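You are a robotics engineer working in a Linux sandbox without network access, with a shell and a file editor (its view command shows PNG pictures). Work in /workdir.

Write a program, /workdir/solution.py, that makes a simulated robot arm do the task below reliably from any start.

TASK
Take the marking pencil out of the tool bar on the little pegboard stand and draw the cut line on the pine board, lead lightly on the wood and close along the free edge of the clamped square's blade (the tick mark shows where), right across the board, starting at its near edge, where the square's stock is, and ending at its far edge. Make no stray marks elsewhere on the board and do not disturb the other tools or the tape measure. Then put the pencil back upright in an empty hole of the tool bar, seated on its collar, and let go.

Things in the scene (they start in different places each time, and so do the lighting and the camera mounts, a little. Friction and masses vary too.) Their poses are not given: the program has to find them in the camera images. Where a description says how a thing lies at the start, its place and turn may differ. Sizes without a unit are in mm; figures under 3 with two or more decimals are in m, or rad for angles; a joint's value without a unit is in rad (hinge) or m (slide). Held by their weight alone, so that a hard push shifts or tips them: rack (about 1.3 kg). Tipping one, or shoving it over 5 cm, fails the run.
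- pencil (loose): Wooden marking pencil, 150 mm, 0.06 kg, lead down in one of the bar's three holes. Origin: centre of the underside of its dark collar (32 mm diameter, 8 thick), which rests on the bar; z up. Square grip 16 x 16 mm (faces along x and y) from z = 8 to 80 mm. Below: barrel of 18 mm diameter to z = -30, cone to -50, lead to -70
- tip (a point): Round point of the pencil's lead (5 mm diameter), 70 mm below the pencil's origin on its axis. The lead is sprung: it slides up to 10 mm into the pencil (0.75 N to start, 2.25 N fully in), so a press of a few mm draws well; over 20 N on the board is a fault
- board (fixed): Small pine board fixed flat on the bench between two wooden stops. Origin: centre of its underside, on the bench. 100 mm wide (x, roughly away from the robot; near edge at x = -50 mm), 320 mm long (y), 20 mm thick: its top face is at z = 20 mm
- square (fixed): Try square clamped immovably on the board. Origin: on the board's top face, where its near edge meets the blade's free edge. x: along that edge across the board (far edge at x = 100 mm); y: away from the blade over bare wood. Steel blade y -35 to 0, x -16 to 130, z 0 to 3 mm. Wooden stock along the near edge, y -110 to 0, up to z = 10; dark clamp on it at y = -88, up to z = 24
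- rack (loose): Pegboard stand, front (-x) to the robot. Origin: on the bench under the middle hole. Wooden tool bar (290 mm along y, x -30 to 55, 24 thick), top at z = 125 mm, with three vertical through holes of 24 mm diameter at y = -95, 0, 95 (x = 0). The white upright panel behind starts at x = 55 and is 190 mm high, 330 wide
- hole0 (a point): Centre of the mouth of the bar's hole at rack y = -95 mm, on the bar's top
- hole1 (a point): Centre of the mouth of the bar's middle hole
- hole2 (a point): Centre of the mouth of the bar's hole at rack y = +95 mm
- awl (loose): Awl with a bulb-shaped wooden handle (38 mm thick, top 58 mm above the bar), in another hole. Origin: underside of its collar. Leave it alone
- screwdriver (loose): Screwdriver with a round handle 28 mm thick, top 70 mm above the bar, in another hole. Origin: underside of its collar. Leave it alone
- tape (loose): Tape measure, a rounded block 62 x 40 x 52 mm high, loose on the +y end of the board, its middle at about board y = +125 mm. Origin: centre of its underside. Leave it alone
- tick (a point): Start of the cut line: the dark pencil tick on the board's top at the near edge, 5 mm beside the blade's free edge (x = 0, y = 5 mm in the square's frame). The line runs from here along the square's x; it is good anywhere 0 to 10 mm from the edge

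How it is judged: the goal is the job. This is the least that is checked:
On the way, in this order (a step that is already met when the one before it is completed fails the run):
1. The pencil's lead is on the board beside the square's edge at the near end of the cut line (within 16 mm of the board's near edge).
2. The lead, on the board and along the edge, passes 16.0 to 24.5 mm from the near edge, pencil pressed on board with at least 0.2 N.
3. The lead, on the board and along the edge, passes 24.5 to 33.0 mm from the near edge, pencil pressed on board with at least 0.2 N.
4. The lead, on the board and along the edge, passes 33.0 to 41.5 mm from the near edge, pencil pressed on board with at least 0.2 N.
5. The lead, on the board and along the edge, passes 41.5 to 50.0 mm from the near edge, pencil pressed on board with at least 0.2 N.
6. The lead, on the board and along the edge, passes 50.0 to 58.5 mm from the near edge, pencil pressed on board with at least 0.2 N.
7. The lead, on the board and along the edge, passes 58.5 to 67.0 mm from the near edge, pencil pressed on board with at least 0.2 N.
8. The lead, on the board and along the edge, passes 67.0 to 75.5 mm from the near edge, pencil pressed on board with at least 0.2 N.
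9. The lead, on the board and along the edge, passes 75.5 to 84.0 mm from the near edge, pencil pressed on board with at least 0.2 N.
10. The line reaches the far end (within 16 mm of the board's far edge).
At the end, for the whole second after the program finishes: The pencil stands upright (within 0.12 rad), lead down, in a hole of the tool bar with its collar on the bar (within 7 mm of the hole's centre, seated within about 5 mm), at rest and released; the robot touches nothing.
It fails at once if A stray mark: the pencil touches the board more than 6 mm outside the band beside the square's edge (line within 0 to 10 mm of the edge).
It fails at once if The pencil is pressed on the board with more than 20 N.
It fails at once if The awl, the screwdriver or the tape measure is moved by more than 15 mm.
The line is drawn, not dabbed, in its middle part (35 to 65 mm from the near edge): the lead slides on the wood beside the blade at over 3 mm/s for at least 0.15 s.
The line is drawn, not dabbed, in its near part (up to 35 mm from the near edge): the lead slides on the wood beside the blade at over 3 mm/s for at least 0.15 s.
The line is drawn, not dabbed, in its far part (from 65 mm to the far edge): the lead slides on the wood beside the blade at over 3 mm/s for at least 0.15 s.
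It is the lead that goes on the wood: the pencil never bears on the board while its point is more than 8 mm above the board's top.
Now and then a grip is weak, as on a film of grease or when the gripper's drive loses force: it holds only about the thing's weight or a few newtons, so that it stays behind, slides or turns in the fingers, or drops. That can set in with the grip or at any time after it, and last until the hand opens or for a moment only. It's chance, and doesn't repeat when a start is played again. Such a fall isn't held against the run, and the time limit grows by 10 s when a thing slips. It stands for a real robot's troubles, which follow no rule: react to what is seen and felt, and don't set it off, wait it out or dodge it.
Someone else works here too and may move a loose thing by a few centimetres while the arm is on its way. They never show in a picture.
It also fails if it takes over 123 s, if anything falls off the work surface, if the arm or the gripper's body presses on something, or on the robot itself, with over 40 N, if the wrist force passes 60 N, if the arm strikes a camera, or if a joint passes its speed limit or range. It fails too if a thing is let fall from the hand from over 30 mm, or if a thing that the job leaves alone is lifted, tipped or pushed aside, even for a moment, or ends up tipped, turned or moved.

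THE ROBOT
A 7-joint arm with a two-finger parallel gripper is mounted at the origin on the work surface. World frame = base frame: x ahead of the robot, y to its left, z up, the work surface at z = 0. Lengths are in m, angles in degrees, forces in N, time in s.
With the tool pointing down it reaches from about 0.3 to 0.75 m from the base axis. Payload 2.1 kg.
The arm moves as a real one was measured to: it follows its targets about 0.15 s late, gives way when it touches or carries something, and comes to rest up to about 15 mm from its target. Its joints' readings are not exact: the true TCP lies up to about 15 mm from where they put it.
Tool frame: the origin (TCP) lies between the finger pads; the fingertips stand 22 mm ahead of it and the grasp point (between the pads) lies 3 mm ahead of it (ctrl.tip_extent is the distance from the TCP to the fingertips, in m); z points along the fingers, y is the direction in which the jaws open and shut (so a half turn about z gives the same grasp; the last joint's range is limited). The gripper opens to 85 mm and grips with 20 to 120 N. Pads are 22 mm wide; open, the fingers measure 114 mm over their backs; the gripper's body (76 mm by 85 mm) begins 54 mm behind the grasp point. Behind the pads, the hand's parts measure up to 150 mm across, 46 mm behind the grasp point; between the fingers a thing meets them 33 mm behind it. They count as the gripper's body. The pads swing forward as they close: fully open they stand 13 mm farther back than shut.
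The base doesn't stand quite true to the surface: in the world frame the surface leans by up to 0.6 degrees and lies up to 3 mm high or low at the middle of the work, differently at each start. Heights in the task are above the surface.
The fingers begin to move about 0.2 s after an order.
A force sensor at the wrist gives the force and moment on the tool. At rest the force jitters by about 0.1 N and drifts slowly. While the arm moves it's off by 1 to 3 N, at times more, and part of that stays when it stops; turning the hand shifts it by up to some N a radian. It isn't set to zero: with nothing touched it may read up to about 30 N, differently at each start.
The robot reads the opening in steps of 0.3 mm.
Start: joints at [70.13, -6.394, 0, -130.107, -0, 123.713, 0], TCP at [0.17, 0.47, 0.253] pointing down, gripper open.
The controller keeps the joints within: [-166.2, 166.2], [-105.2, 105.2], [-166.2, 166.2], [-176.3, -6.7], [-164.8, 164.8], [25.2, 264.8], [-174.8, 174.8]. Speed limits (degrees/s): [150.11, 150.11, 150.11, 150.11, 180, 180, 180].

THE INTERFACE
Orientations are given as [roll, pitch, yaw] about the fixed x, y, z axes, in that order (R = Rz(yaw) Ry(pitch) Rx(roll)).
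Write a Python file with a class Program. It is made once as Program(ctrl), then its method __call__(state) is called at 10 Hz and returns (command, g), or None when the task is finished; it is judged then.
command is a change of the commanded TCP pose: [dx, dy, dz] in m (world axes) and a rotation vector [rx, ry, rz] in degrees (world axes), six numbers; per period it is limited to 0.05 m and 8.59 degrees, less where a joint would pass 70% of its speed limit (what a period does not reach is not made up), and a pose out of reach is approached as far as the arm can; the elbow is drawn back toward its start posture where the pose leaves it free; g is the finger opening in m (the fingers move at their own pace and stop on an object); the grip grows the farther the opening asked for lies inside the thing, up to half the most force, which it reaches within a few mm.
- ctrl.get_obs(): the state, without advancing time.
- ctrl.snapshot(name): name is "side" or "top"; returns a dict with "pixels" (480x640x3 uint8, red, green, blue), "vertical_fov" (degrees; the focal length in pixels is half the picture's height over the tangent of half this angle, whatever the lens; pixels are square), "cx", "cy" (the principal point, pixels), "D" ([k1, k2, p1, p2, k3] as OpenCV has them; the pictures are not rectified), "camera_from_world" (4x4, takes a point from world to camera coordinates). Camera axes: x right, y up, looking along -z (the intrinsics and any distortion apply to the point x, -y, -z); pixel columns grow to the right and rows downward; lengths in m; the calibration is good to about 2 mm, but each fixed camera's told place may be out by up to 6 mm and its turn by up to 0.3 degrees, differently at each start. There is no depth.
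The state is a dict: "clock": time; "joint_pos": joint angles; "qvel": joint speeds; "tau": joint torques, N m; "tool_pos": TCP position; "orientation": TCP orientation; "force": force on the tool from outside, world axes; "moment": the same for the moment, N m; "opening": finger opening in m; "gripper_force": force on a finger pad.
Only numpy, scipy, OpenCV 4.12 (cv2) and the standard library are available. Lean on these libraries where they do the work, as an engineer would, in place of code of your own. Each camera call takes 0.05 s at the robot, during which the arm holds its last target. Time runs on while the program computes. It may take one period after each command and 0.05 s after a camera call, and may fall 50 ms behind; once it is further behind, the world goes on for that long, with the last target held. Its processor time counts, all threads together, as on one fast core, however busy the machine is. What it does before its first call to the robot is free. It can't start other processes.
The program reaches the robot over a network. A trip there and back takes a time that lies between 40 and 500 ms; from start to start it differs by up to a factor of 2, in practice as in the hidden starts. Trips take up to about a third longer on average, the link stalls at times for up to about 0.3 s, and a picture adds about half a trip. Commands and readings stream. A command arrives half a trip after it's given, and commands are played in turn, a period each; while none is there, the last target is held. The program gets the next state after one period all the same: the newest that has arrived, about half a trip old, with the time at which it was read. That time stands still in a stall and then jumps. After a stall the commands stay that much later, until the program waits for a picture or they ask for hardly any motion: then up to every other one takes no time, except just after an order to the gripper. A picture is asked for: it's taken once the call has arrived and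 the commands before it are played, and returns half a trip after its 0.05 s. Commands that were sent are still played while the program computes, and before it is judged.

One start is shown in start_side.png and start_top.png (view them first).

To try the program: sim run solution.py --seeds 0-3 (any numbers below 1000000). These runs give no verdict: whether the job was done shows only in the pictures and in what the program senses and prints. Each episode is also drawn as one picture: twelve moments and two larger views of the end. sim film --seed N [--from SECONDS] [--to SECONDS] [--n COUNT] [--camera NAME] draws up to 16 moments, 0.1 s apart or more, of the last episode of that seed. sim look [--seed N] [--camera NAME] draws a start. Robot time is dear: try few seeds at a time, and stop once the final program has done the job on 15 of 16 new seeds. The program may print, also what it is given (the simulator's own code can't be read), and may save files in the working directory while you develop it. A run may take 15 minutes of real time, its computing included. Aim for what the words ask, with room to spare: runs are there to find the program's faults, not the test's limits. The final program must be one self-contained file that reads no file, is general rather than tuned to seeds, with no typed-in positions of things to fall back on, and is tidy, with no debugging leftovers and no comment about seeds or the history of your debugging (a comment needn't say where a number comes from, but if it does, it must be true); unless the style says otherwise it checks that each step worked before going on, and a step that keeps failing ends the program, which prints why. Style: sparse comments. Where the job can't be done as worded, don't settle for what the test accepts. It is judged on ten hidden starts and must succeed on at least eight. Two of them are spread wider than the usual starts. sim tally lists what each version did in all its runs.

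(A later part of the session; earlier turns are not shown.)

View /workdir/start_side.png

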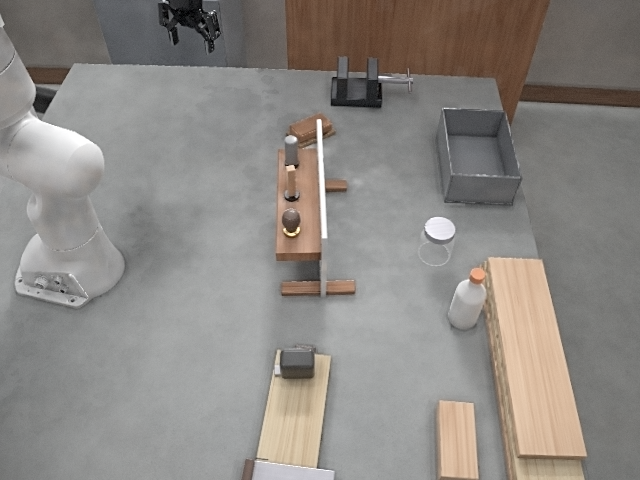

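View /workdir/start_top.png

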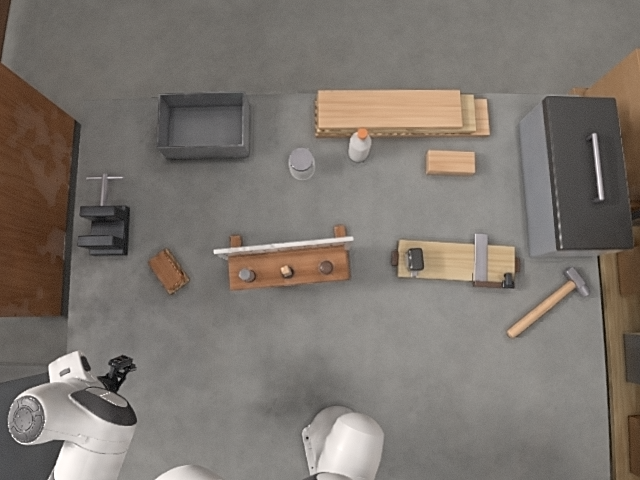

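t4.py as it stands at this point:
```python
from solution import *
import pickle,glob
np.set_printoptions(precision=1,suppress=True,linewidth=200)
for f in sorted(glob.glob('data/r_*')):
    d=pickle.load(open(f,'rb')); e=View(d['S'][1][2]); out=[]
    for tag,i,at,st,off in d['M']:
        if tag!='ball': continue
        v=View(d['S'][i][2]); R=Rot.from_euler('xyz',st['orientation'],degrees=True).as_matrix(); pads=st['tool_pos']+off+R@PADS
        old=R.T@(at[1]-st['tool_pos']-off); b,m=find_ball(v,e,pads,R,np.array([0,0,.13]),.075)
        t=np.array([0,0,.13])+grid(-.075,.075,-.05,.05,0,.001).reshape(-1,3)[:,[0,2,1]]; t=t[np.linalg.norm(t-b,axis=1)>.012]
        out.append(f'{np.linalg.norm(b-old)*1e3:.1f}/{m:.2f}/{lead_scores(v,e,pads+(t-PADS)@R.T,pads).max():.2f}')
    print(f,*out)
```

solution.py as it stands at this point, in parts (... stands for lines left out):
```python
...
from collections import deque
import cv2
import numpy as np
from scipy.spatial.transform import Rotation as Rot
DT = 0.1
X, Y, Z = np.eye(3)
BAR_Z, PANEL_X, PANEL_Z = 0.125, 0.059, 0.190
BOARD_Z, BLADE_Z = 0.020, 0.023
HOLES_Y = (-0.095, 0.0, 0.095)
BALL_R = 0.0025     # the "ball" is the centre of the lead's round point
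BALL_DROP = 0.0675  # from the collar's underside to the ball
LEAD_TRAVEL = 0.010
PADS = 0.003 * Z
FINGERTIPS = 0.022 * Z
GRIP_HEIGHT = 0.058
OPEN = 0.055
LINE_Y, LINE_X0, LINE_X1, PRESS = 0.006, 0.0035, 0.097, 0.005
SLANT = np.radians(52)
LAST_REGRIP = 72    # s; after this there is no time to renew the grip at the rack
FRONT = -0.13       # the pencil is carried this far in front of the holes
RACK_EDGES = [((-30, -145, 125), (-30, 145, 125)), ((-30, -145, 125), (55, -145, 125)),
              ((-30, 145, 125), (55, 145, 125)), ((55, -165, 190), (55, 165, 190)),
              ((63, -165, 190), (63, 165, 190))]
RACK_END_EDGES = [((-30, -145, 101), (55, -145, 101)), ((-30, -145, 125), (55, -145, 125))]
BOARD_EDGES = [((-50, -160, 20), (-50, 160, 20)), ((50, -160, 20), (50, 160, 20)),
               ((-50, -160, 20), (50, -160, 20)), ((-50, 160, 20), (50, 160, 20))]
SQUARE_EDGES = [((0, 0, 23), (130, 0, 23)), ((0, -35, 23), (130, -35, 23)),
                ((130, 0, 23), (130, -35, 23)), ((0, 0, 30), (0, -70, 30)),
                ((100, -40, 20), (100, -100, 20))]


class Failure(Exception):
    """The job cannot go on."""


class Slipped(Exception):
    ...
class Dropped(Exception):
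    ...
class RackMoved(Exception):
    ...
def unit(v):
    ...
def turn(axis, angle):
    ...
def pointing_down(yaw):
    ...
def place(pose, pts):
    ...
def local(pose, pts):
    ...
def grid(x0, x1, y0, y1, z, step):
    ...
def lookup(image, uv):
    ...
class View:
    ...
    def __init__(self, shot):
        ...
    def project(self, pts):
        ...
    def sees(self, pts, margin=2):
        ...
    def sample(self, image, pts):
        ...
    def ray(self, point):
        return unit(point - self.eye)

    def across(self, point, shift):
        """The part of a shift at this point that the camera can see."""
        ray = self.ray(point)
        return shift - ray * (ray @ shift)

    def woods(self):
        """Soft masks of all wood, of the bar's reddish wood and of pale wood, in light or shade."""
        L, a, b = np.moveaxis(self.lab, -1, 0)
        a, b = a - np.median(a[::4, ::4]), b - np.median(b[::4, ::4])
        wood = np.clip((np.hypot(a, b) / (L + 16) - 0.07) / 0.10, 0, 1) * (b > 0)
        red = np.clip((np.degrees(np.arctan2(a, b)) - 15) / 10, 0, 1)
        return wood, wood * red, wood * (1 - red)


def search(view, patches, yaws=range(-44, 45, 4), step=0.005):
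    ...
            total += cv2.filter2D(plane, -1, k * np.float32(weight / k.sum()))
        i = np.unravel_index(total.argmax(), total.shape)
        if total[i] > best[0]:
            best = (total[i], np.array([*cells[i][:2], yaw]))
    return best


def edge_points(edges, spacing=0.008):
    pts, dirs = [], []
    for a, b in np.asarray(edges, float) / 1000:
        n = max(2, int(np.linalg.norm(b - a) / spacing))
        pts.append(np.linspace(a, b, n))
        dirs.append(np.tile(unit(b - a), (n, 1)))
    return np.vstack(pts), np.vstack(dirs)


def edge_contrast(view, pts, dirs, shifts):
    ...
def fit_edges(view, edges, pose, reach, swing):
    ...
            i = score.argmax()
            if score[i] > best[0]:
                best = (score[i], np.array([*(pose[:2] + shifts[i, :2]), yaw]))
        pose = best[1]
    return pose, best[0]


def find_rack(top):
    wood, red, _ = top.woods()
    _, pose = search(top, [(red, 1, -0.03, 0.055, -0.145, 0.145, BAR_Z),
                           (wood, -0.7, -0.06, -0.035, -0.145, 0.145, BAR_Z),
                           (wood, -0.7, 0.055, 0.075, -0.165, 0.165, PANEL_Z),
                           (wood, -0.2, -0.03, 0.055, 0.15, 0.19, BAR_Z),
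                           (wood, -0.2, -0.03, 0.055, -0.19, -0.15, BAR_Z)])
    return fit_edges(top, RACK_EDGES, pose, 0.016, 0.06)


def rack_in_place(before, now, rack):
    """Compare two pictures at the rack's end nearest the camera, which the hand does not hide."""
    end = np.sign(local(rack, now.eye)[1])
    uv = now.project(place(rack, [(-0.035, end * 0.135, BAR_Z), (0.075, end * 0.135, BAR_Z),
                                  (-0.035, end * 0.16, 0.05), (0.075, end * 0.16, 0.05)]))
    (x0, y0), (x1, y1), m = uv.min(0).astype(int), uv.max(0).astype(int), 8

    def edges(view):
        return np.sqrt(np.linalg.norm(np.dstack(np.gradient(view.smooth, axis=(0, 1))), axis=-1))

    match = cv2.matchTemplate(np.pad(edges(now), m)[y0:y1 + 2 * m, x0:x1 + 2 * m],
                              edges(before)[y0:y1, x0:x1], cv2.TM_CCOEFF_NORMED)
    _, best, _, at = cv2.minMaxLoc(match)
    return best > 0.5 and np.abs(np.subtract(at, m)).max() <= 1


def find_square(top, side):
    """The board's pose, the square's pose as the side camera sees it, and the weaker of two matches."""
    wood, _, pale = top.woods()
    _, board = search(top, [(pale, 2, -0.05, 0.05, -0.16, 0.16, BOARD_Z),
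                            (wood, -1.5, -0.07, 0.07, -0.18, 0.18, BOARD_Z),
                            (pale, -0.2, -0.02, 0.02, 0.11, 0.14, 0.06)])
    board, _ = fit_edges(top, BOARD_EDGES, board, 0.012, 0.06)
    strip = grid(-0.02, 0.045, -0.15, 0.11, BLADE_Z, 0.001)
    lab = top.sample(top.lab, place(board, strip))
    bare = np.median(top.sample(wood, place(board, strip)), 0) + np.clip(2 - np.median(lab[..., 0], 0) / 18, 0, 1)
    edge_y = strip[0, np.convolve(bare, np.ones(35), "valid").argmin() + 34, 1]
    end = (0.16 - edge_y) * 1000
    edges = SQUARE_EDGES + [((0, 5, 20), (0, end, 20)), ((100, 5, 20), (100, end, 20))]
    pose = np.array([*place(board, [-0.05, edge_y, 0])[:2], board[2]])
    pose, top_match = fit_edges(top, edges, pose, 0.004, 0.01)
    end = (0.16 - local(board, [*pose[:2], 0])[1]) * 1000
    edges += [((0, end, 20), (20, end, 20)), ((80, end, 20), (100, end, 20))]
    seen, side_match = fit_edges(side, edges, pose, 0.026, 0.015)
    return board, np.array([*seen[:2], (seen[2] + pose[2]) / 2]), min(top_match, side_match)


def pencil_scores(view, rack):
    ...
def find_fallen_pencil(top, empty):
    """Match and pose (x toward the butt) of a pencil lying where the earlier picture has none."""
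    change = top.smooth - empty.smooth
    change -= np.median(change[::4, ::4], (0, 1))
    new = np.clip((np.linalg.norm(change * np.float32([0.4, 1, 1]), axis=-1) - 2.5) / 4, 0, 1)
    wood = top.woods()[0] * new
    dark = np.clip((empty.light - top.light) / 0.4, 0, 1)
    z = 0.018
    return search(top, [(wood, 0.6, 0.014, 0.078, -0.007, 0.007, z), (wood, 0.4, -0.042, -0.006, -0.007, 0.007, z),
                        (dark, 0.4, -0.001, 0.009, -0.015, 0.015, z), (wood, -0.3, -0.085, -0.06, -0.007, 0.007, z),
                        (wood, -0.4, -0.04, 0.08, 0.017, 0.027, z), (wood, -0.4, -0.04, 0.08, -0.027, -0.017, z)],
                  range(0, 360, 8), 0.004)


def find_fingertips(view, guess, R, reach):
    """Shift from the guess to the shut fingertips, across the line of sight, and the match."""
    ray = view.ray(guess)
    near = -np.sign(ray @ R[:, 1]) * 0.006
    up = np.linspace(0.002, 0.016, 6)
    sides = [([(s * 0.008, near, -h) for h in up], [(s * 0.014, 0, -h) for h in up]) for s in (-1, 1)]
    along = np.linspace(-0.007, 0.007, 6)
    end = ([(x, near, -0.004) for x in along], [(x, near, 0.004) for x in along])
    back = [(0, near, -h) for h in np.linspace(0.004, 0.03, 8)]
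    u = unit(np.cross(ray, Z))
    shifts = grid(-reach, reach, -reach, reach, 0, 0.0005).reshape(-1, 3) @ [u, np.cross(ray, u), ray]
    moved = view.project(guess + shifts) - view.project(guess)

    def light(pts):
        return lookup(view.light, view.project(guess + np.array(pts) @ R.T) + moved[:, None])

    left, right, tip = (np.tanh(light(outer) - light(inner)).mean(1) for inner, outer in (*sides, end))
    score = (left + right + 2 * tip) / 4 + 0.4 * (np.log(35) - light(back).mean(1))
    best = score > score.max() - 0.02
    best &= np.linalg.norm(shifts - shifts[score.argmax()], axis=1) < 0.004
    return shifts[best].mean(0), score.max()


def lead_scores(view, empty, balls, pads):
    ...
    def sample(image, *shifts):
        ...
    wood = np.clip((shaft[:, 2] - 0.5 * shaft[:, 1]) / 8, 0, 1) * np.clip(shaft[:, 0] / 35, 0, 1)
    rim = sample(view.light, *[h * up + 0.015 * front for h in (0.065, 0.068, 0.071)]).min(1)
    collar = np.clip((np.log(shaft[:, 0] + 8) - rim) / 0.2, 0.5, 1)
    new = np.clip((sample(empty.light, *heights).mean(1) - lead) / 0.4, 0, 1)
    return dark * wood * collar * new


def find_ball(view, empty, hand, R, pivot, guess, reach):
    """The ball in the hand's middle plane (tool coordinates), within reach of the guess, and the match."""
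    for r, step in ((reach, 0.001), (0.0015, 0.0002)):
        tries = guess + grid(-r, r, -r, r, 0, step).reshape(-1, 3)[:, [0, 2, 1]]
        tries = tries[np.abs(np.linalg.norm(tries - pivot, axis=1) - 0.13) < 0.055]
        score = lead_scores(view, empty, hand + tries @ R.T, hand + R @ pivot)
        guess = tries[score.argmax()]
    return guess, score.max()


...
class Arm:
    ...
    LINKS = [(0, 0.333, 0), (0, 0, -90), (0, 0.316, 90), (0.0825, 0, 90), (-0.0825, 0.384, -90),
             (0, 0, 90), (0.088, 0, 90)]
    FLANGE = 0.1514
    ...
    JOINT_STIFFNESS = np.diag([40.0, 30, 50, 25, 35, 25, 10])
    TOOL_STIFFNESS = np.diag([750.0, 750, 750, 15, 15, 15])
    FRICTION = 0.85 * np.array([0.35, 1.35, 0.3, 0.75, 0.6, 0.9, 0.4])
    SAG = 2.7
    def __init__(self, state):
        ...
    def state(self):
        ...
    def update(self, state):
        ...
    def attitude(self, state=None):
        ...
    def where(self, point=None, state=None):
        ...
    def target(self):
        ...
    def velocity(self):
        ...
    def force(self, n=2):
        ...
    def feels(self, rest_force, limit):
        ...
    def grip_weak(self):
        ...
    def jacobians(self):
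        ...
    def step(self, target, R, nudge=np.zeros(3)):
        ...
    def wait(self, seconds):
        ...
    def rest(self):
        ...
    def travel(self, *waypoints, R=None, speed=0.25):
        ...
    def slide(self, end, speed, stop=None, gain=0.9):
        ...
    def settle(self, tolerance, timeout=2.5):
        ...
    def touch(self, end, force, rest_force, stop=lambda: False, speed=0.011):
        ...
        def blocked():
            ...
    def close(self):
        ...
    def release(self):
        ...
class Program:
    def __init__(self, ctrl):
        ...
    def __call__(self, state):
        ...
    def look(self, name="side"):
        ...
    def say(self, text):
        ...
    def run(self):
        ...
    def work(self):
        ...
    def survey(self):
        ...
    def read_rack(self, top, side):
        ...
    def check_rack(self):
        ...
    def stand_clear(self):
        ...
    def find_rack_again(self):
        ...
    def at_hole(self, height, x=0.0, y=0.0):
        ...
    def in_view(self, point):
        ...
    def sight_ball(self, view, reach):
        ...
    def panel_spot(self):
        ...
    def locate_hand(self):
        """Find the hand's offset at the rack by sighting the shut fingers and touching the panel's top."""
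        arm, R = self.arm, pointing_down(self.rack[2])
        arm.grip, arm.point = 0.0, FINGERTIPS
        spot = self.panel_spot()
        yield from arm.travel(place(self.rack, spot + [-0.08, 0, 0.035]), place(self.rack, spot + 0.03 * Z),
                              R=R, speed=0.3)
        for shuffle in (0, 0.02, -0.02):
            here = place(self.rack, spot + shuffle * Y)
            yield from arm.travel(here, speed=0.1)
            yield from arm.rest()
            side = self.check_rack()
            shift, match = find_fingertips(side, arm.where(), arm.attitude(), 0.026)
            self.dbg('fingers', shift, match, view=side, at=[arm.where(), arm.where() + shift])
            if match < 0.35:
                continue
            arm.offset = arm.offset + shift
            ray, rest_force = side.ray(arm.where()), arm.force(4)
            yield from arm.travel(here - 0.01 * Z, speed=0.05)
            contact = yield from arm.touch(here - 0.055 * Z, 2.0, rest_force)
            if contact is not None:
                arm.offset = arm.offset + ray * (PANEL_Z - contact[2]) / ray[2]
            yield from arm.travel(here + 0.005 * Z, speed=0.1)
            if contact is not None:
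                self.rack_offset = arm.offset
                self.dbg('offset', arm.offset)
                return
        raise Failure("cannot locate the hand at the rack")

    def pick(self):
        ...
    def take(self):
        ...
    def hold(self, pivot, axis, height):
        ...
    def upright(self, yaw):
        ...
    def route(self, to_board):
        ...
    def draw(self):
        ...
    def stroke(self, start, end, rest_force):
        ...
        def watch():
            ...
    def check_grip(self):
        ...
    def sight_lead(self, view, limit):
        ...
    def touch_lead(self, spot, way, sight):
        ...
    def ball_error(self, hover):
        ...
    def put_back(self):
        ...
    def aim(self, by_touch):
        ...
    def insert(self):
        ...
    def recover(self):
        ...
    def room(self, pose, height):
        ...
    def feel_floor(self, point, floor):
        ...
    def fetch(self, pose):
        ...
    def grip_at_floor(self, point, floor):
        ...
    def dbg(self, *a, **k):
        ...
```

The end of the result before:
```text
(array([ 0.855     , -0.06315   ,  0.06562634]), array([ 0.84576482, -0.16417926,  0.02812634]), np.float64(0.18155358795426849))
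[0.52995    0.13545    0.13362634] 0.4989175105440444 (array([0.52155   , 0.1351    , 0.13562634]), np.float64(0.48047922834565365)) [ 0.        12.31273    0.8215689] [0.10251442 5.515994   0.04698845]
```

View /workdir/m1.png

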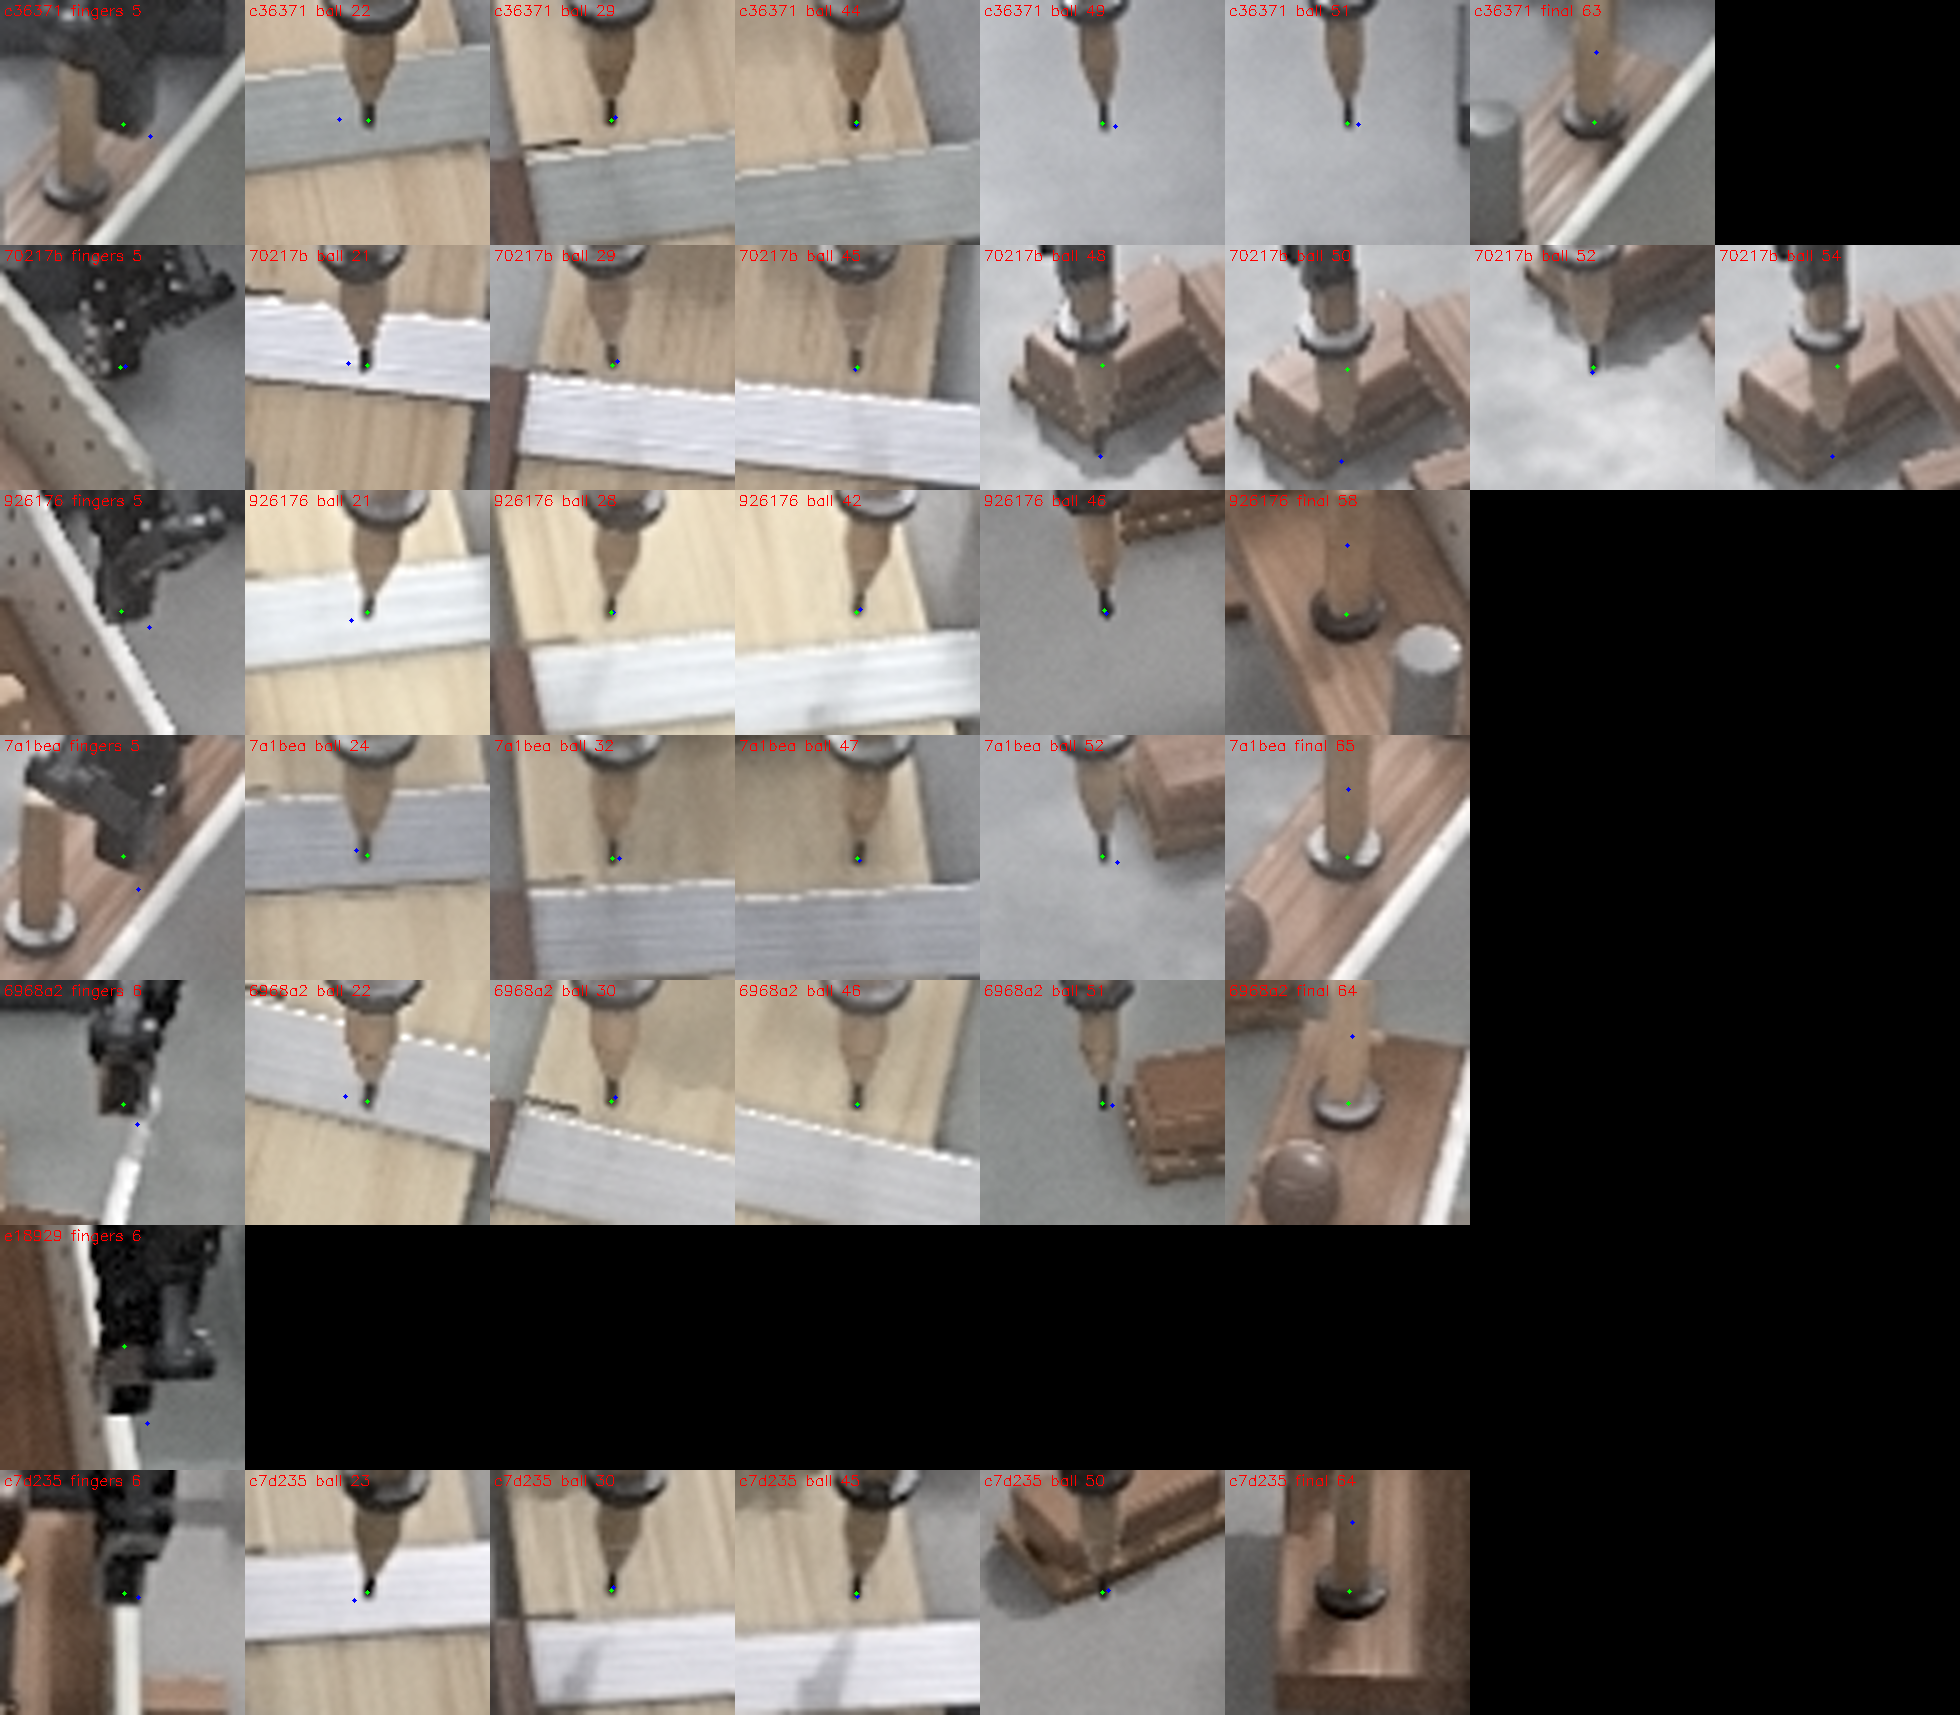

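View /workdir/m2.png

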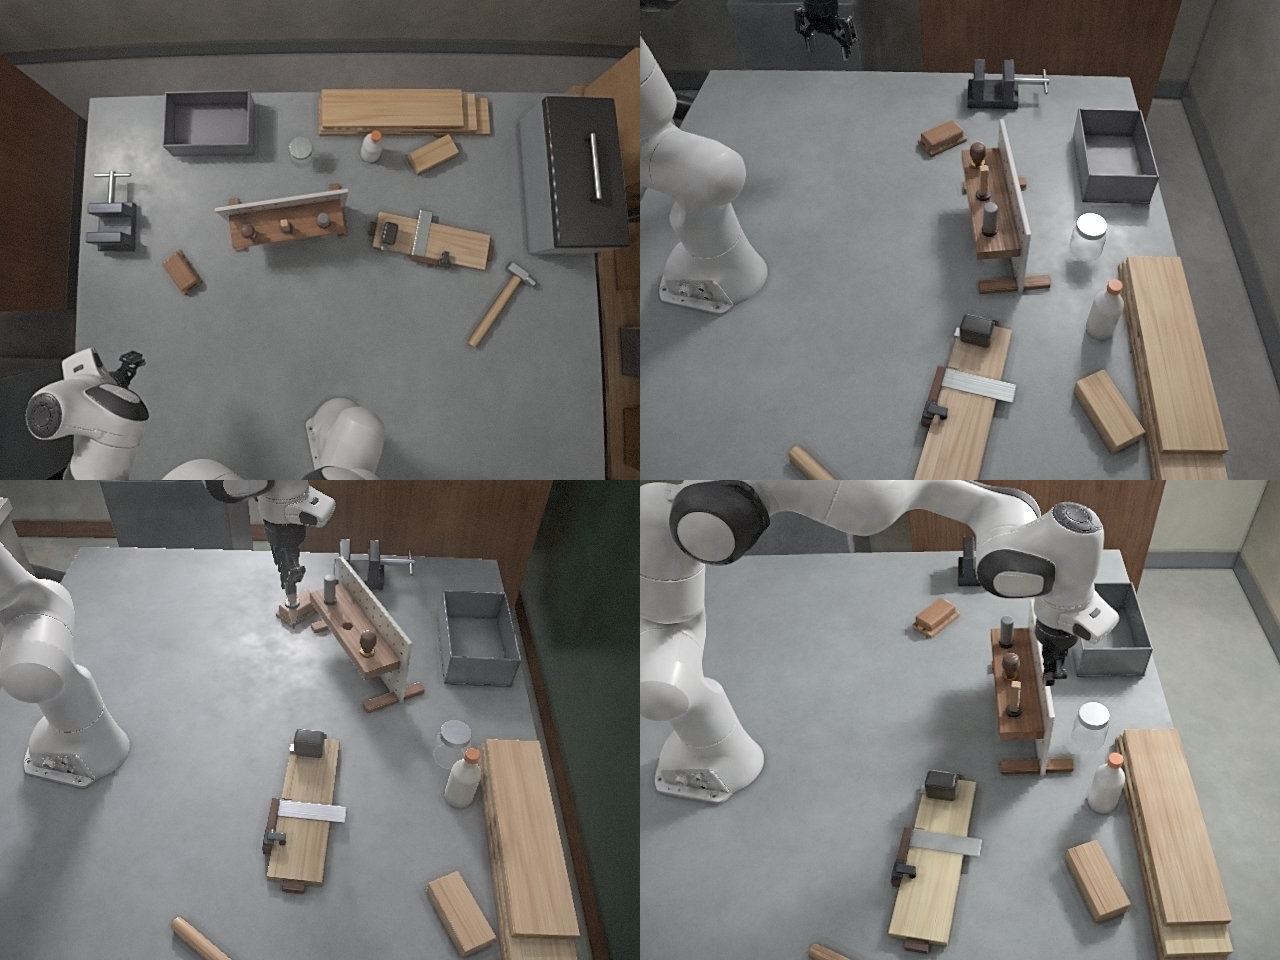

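```bash
cd /workdir; mkdir -p looks; for s in $(seq 100 159); do f=$(sim look --seed $s --camera top | sed 's/picture: //'); mv $f looks/top_$s.png; done
python3 - <<'E'
s=open('solution.py').read()
def rep(a,b,n=1):
    global s
    assert s.count(a)>=1,a
    s=s.replace(a,b)
def between(a,b,new):
    global s
    i=s.index(a); j=s.index(b,i); s=s[:i]+new+s[j:]
between("    def woods(self):","def edge_points",'''    def wood(self):
        """Soft mask of wood, in light or shade."""
        L, a, b = np.moveaxis(self.lab, -1, 0)
        a, b = a - np.median(a[::4, ::4]), b - np.median(b[::4, ::4])
        return np.clip((np.hypot(a, b) / (L + 16) - 0.06) / 0.08, 0, 1) * (b > 0)


def search(view, patches, yaws=range(-48, 49, 4), step=0.005, count=3):
    """The best (score, pose) pairs within reach for a pattern of (image, weight, x0, x1, y0, y1, z) patches."""
    area = (0.1, 0.9, -0.8, 0.8)
    planes = [view.sample(p[0], grid(*area, p[6], step)) for p in patches]
    cells = grid(*area, 0, step)
    half = step * (4 + int(np.abs([p[2:6] for p in patches]).max() / step))
    window = grid(-half, half + step / 2, -half, half + step / 2, 0, step)
    totals = []
    for yaw in np.radians(yaws):
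        x, y, _ = np.moveaxis(window @ turn(Z, yaw), -1, 0)
        total = -9 * np.float32(np.linalg.norm(cells, axis=-1) > 0.82)
        for plane, (_, weight, x0, x1, y0, y1, _) in zip(planes, patches):
            k = ((x > x0) & (x < x1) & (y > y0) & (y < y1)).astype(np.float32)
            total += cv2.filter2D(plane, -1, k * np.float32(weight / k.sum()))
        totals.append(total)
    best, which, found = np.max(totals, 0), np.argmax(totals, 0), []
    for _ in range(count):
        i = np.unravel_index(best.argmax(), best.shape)
        found.append((best[i], np.array([*cells[i][:2], np.radians(yaws[which[i]])])))
        best[np.linalg.norm(cells - cells[i], axis=-1) < 0.08] = -9
    return found


''')
between("def find_rack(","def rack_in_place",'''def find_rack(top):
    wood = top.wood()
    white = np.clip((top.light - cv2.blur(top.light, (15, 15))) / 0.15, 0, 1) * (1 - wood)
    found = search(top, [(wood, 1, -0.03, 0.055, -0.145, 0.145, BAR_Z),
                         (wood, -0.7, -0.06, -0.035, -0.145, 0.145, BAR_Z),
                         (wood, -0.7, 0.055, 0.075, -0.165, 0.165, PANEL_Z),
                         (wood, -0.2, -0.03, 0.055, 0.15, 0.19, BAR_Z),
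                         (wood, -0.2, -0.03, 0.055, -0.19, -0.15, BAR_Z),
                         (white, 0.5, 0.053, 0.065, -0.165, 0.165, PANEL_Z)])
    fits = [(score, *fit_edges(top, RACK_EDGES, pose, 0.012, 0.05)) for score, pose in found]
    return max(fits, key=lambda f: f[0] + 2 * f[2])[1:]


''')
between("def find_square(","    end = (0.16 - local(board",'''def find_board(top):
    """The poses of the board and of the square on it, and their match."""
    wood = top.wood()
    found = search(top, [(wood, 0.5, 0.005, 0.095, 0.003, 0.035, BOARD_Z), (wood, 0.5, 0.02, 0.095, -0.1, -0.038, BOARD_Z),
                         (wood, -0.7, 0.005, 0.125, -0.032, -0.003, BLADE_Z),
                         (wood, -0.3, 0.105, 0.125, -0.1, 0.1, BOARD_Z), (wood, -0.3, -0.03, -0.005, 0.005, 0.1, BOARD_Z)],
                   count=2)
    fits = []
    for score, square in found:
        square, _ = fit_edges(top, SQUARE_EDGES + BOARD_BESIDE_SQUARE, square, 0.008, 0.09)
        middles = np.arange(-0.09, 0.09, 0.002)
        pts, dirs = edge_points(BOARD_EDGES[2:])
        turned = turn(Z, square[2])
        board = [*place(square, [0.05, 0, 0])[:2], square[2]]
        shifts = np.outer(middles, turned[:, 1])
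        strip = place(board, grid(-0.045, 0.045, -0.16, 0.16, BOARD_Z, 0.01).reshape(-1, 3))
        ends = edge_contrast(top, place(board, pts), dirs @ turned.T, shifts) + top.sample(wood, strip + shifts[:, None]).mean(1)
        board[:2] += shifts[ends.argmax(), :2]
        board, match = fit_edges(top, BOARD_EDGES, np.array(board), 0.004, 0.03)
        fits.append((score + 2 * match, board, square, match))
    return max(fits, key=lambda f: f[0])[1:]


def find_square(top, side):
    """The board's pose, the square's pose as the side camera sees it, and the weaker of two matches."""
    board, pose, _ = find_board(top)
    end = (0.16 - local(board, [*pose[:2], 0])[1]) * 1000
    edges = SQUARE_EDGES + [((0, 5, 20), (0, end, 20)), ((100, 5, 20), (100, end, 20))]
    pose, top_match = fit_edges(top, edges, np.array([*pose[:2], board[2]]), 0.004, 0.01)
''')
rep('''    end = (0.16 - local(board, [*pose[:2], 0])[1]) * 1000
    edges += ''','''    edges += ''')
rep('''((100, -40, 20), (100, -100, 20))]''','''((100, -40, 20), (100, -100, 20))]
BOARD_BESIDE_SQUARE = [((0, 5, 20), (0, 80, 20)), ((100, 5, 20), (100, 80, 20))]''')
rep("top.woods()[0] * new","top.wood() * new")
rep("range(0, 360, 8), 0.004)","range(0, 360, 10), 0.004, 1)[0]")
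between("def find_fingertips(","def find_ball",'''def find_fingertips(view, empty, guess, R, reach):
    """Shift from the guess to the shut fingertips, across the line of sight, and the match."""
    ray = view.ray(guess)
    near = -np.sign(ray @ R[:, 1]) * 0.006
    u = unit(np.cross(ray, Z))
    shifts = grid(-reach, reach, -reach, reach, 0, 0.0005).reshape(-1, 3) @ [u, np.cross(ray, u), ray]
    moved = view.project(guess + shifts) - view.project(guess)
    hand = np.clip((empty.light - view.light) / 0.35, 0, 1) * np.clip((48 - view.smooth[..., 0]) / 12, 0, 1)
    light = np.maximum(view.light, np.log(25))

    def sample(image, xs, ups, y=near):
        pts = np.array([(x, y, -h) for x in xs for h in ups]) / 1000 + [0, y - y / 1000, 0]
        return lookup(image, view.project(guess + pts @ R.T) + moved[:, None])

    ups, across = (2, 5, 8, 11), (-7, -3.5, 0, 3.5, 7)
    sides = sum(np.tanh(sample(light, [14 * s], ups) - sample(light, [8 * s], ups)).mean(1) for s in (-1, 1))
    end = np.tanh(sample(light, across, [-4]) - sample(light, across, [4])).mean(1)
    filled = sample(hand, (-6, 0, 6), (5, 12, 20, 30, 45)).mean(1)
    ahead = sample(hand, (-12, -4, 4, 12), (-7, -14, -22)).mean(1)
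    score = 0.25 * sides + 0.5 * end + 0.5 * (filled - ahead)
    best = score > score.max() - 0.02
    best &= np.linalg.norm(shifts - shifts[score.argmax()], axis=1) < 0.004
    return shifts[best].mean(0), score.max()


def lead_scores(view, empty, balls, pivot):
    """How much each ball position looks like a dark lead below a wooden cone and a dark collar."""
    up = unit(pivot - balls)
    ray = view.ray(balls)
    side = unit(np.cross(ray, up))
    ahead = np.cross(ray, side)
    front = np.cross(up, side)

    def sample(image, *shifts):
        return view.sample(image, np.stack([balls + s for s in shifts], 1))

    def darkness(light):
        heights = [h * up for h in (0.0, 0.003, 0.006)]
        lead = sample(light, *heights).mean(1)
        left, right = (sample(light, *[h + s * side for h in heights]).mean(1) for s in (-0.005, 0.005))
        point, beyond = sample(light, -0.0008 * ahead, 0.004 * ahead).T
        around = np.minimum(np.minimum(left, right), beyond)
        return around - lead + 0.3 * (left + right - 2 * lead) + 0.5 * (beyond - point)

    light = np.log(np.maximum(cv2.GaussianBlur(view.lab[..., 0], (0, 0), 0.5), 10) + 8)
    shaft = sample(view.smooth, *[h * up + 0.004 * front for h in (0.028, 0.035, 0.042)]).mean(1)
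    wood = np.clip((shaft[:, 2] - 0.5 * shaft[:, 1]) / 5, 0, 1) * np.clip(shaft[:, 0] / 30, 0, 1)
    rim = sample(view.smooth, *[h * up + 0.015 * front for h in (0.068, 0.071, 0.074)])
    collar = np.clip(1.5 - np.linalg.norm(rim[..., 1:], axis=-1).min(1) / 12, 0.3, 1)
    return np.minimum(darkness(light), 1.5 * darkness(view.light - empty.light)) * wood * collar


''')
rep("pts = np.array([(x, y, -h) for x in xs for h in ups]) / 1000 + [0, y - y / 1000, 0]","pts = np.array([(x, near, -h) for x in xs for h in ups]) / 1000")
rep("def sample(image, xs, ups, y=near):","def sample(image, xs, ups):")
rep("near = -np.sign(ray @ R[:, 1]) * 0.006","near = -np.sign(ray @ R[:, 1]) * 6")
rep("find_fingertips(side, arm","find_fingertips(side, self.side, arm")
open('solution.py','w').write(s)
E
cat > t4.py <<'E'
from solution import *
import pickle,glob,time
np.set_printoptions(precision=1,suppress=True,linewidth=200)
for f in sorted(glob.glob('data/r_*')):
    d=pickle.load(open(f,'rb')); e=View(d['S'][1][2]); out=[]; top=View(d['S'][0][2]); t0=time.time()
    r,m=find_rack(top); b,q,m2=find_square(top,e); t0=time.time()-t0
    print(f[7:13],f'{m:.2f} {m2:.2f} {t0:.1f}s',(q-d['square'])*1e3, None if d['rack'] is None else (r-d['rack'])*1e3,end=' ')
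    for tag,i,at,st,off in d['M']:
        v=View(d['S'][i][2]); R=Rot.from_euler('xyz',st['orientation'],degrees=True).as_matrix(); hand=st['tool_pos']+off
        if tag=='fingers':
            sh,m=find_fingertips(v,e,at[0],R,.026); out.append(f'F{(at[0]+sh-at[1])*1e3} {m:.2f}')
        if tag!='ball': continue
        old=R.T@(at[1]-hand); b,m=find_ball(v,e,hand,R,PADS,np.array([0,0,.13]),.075)
        t=np.array([0,0,.13])+grid(-.075,.075,-.05,.05,0,.001).reshape(-1,3)[:,[0,2,1]]; t=t[np.linalg.norm(t-b,axis=1)>.012]
        out.append(f'{np.linalg.norm(b-old)*1e3:.1f}/{m:.2f}/{lead_scores(v,e,hand+t@R.T,hand+R@PADS).max():.2f}')
    print(*out)
E
cat > t5.py <<'E'
from solution import *
import pickle,glob
sh=pickle.load(open('data/s_e7d12c.pkl','rb'))['top']; T=[]
for f in sorted(glob.glob('looks/top*')):
    im=cv2.imread(f); v=View(dict(sh,pixels=im[...,::-1])); r,m=find_rack(v); b,q,m2=find_board(v); ps=pencil_scores(v,r)
    for E,p in((RACK_EDGES,r),(BOARD_EDGES,b),(SQUARE_EDGES,q)):
        for e in np.array(E)/1000: a,c=np.round(v.project(place(p,e))).astype(int); cv2.line(im,tuple(a),tuple(c),(0,255,0),1)
    cv2.circle(im,tuple(np.round(v.project(place(r,[0,HOLES_Y[ps.argmax()],.2]))).astype(int)),9,(0,0,255),1)
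    im=im[150:310,120:550].copy(); cv2.putText(im,f'{f[10:13]} {m:.2f} {m2:.2f} {np.sort(ps).round()}',(3,155),0,.45,(0,255,255),1); T.append(im)
cv2.imwrite('m1.png',np.vstack([np.hstack(T[i:i+5]) for i in range(0,len(T),5)]))
E
export OMP_NUM_THREADS=1; python3 t5.py & python3 t4.py; wait
```

View /workdir/m1.png

```text
0020be 0.49 0.52 1.1s [ 0.1  0.5 -1.2] [ 1.7 -2.9 -5.5] F[ 0.5 -0.5 -0.6] 0.93 0.1/2.00/0.30 0.1/1.72/0.36 9.8/0.85/0.28 90.9/0.76/0.60 0.7/2.03/0.50 0.1/1.84/0.21 1.1/1.17/0.77 0.3/1.99/0.54 0.1/1.78/0.49
6968a2 0.53 0.49 1.1s [ 0.1 -0.3  1.3] [-8.  -1.5 -0.7] F[ 0.5 -0.3 -0.3] 1.02 0.4/1.42/0.48 0.0/1.30/0.33 0.0/1.30/0.26 0.2/1.24/0.26
70217b 0.51 0.52 1.1s [-0.  -0.2  0.8] [ 2.8  6.5 -2. ] F[-4.  -2.  -2.8] 0.77 0.6/1.95/0.44 1.8/1.18/0.24 0.2/1.02/0.18 46.7/0.50/0.19 69.9/0.20/0.14 0.3/1.11/0.15 9.3/0.15/0.14
7a1bea 0.50 0.49 1.2s [-0.1 -0.1  1. ] [  2.7 -11.2  -6.8] F[ 0.1 -0.  -0. ] 0.93 0.0/1.02/0.28 0.0/1.12/0.33 0.4/1.08/0.30 0.4/1.14/0.30
926176 0.53 0.52 1.1s [-0.   0.1  0. ] [12.3  0.4 -6.2] F[-0.4 -0.1 -0.1] 1.05 0.1/1.14/0.47 0.1/1.24/0.33 1.9/1.17/0.42 1.9/1.54/0.25
9ccc84 0.55 0.52 1.1s [-0.1 -0.   1.8] [ 1.9 -4.5 -9. ] F[ 0.4 -0.2 -0.2] 0.89
a51396 0.49 0.51 1.1s [-0.  -0.1  0. ] [-1.  -2.2 -9.8] F[ 0.3 -0.3 -0.3] 1.07
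b13ab1 0.50 0.47 1.2s [-372.6    0.6 -245.6] None 
c36371 0.49 0.48 1.2s [ 0.   0.  -4.4] [ 2.9 -5.1 -5.2] F[0.8 0.  0.1] 0.95 0.1/1.60/0.67 0.3/1.82/0.28 0.2/1.79/0.35 0.9/1.23/0.32 0.3/1.57/0.31
c7d235 0.54 0.51 1.2s [-0. -0. -0.] [-0.4 10.   2.3] F[-1.1  0.1  0. ] 0.92 0.4/2.58/0.38 0.6/1.99/0.31 0.6/1.99/0.27 0.0/1.44/0.50
da59ee 0.46 0.43 1.2s [ 0.2  0.1 -1.1] [-4.5 -7.6  5.5] F[-0.5 -0.2 -0.2] 1.19
daa4d2 0.54 0.50 1.1s [-0.   0.   0.8] [ 8.6 -1.9  0. ] F[-0.5 -0.2 -0.4] 1.15 0.2/2.22/0.24 1.0/1.87/0.30 0.4/1.94/0.16 2.4/1.72/0.58
e18929 0.57 0.50 1.1s [-0.1  0.9 -0.8] [  6.7  -2.7 -11.8] F[ -0.6 -14.4 -12.9] 1.03
e35a08 0.48 0.50 1.1s [ 0.1 -0.   1.5] [-0.8  0.2 -3.5] F[-0.5  0.4  0.4] 1.11 1.4/2.25/0.32 0.0/2.13/0.50 1.2/2.06/0.27 0.0/1.21/0.46
e7d12c 0.57 0.56 1.2s [-0.2 -0.1 -1. ] [-5.5 12.9  7.2] F[-0.9  0.6  0.6] 0.81 0.3/1.41/0.24 0.1/1.48/0.27 0.1/1.59/0.17 2.7/1.05/0.75
```

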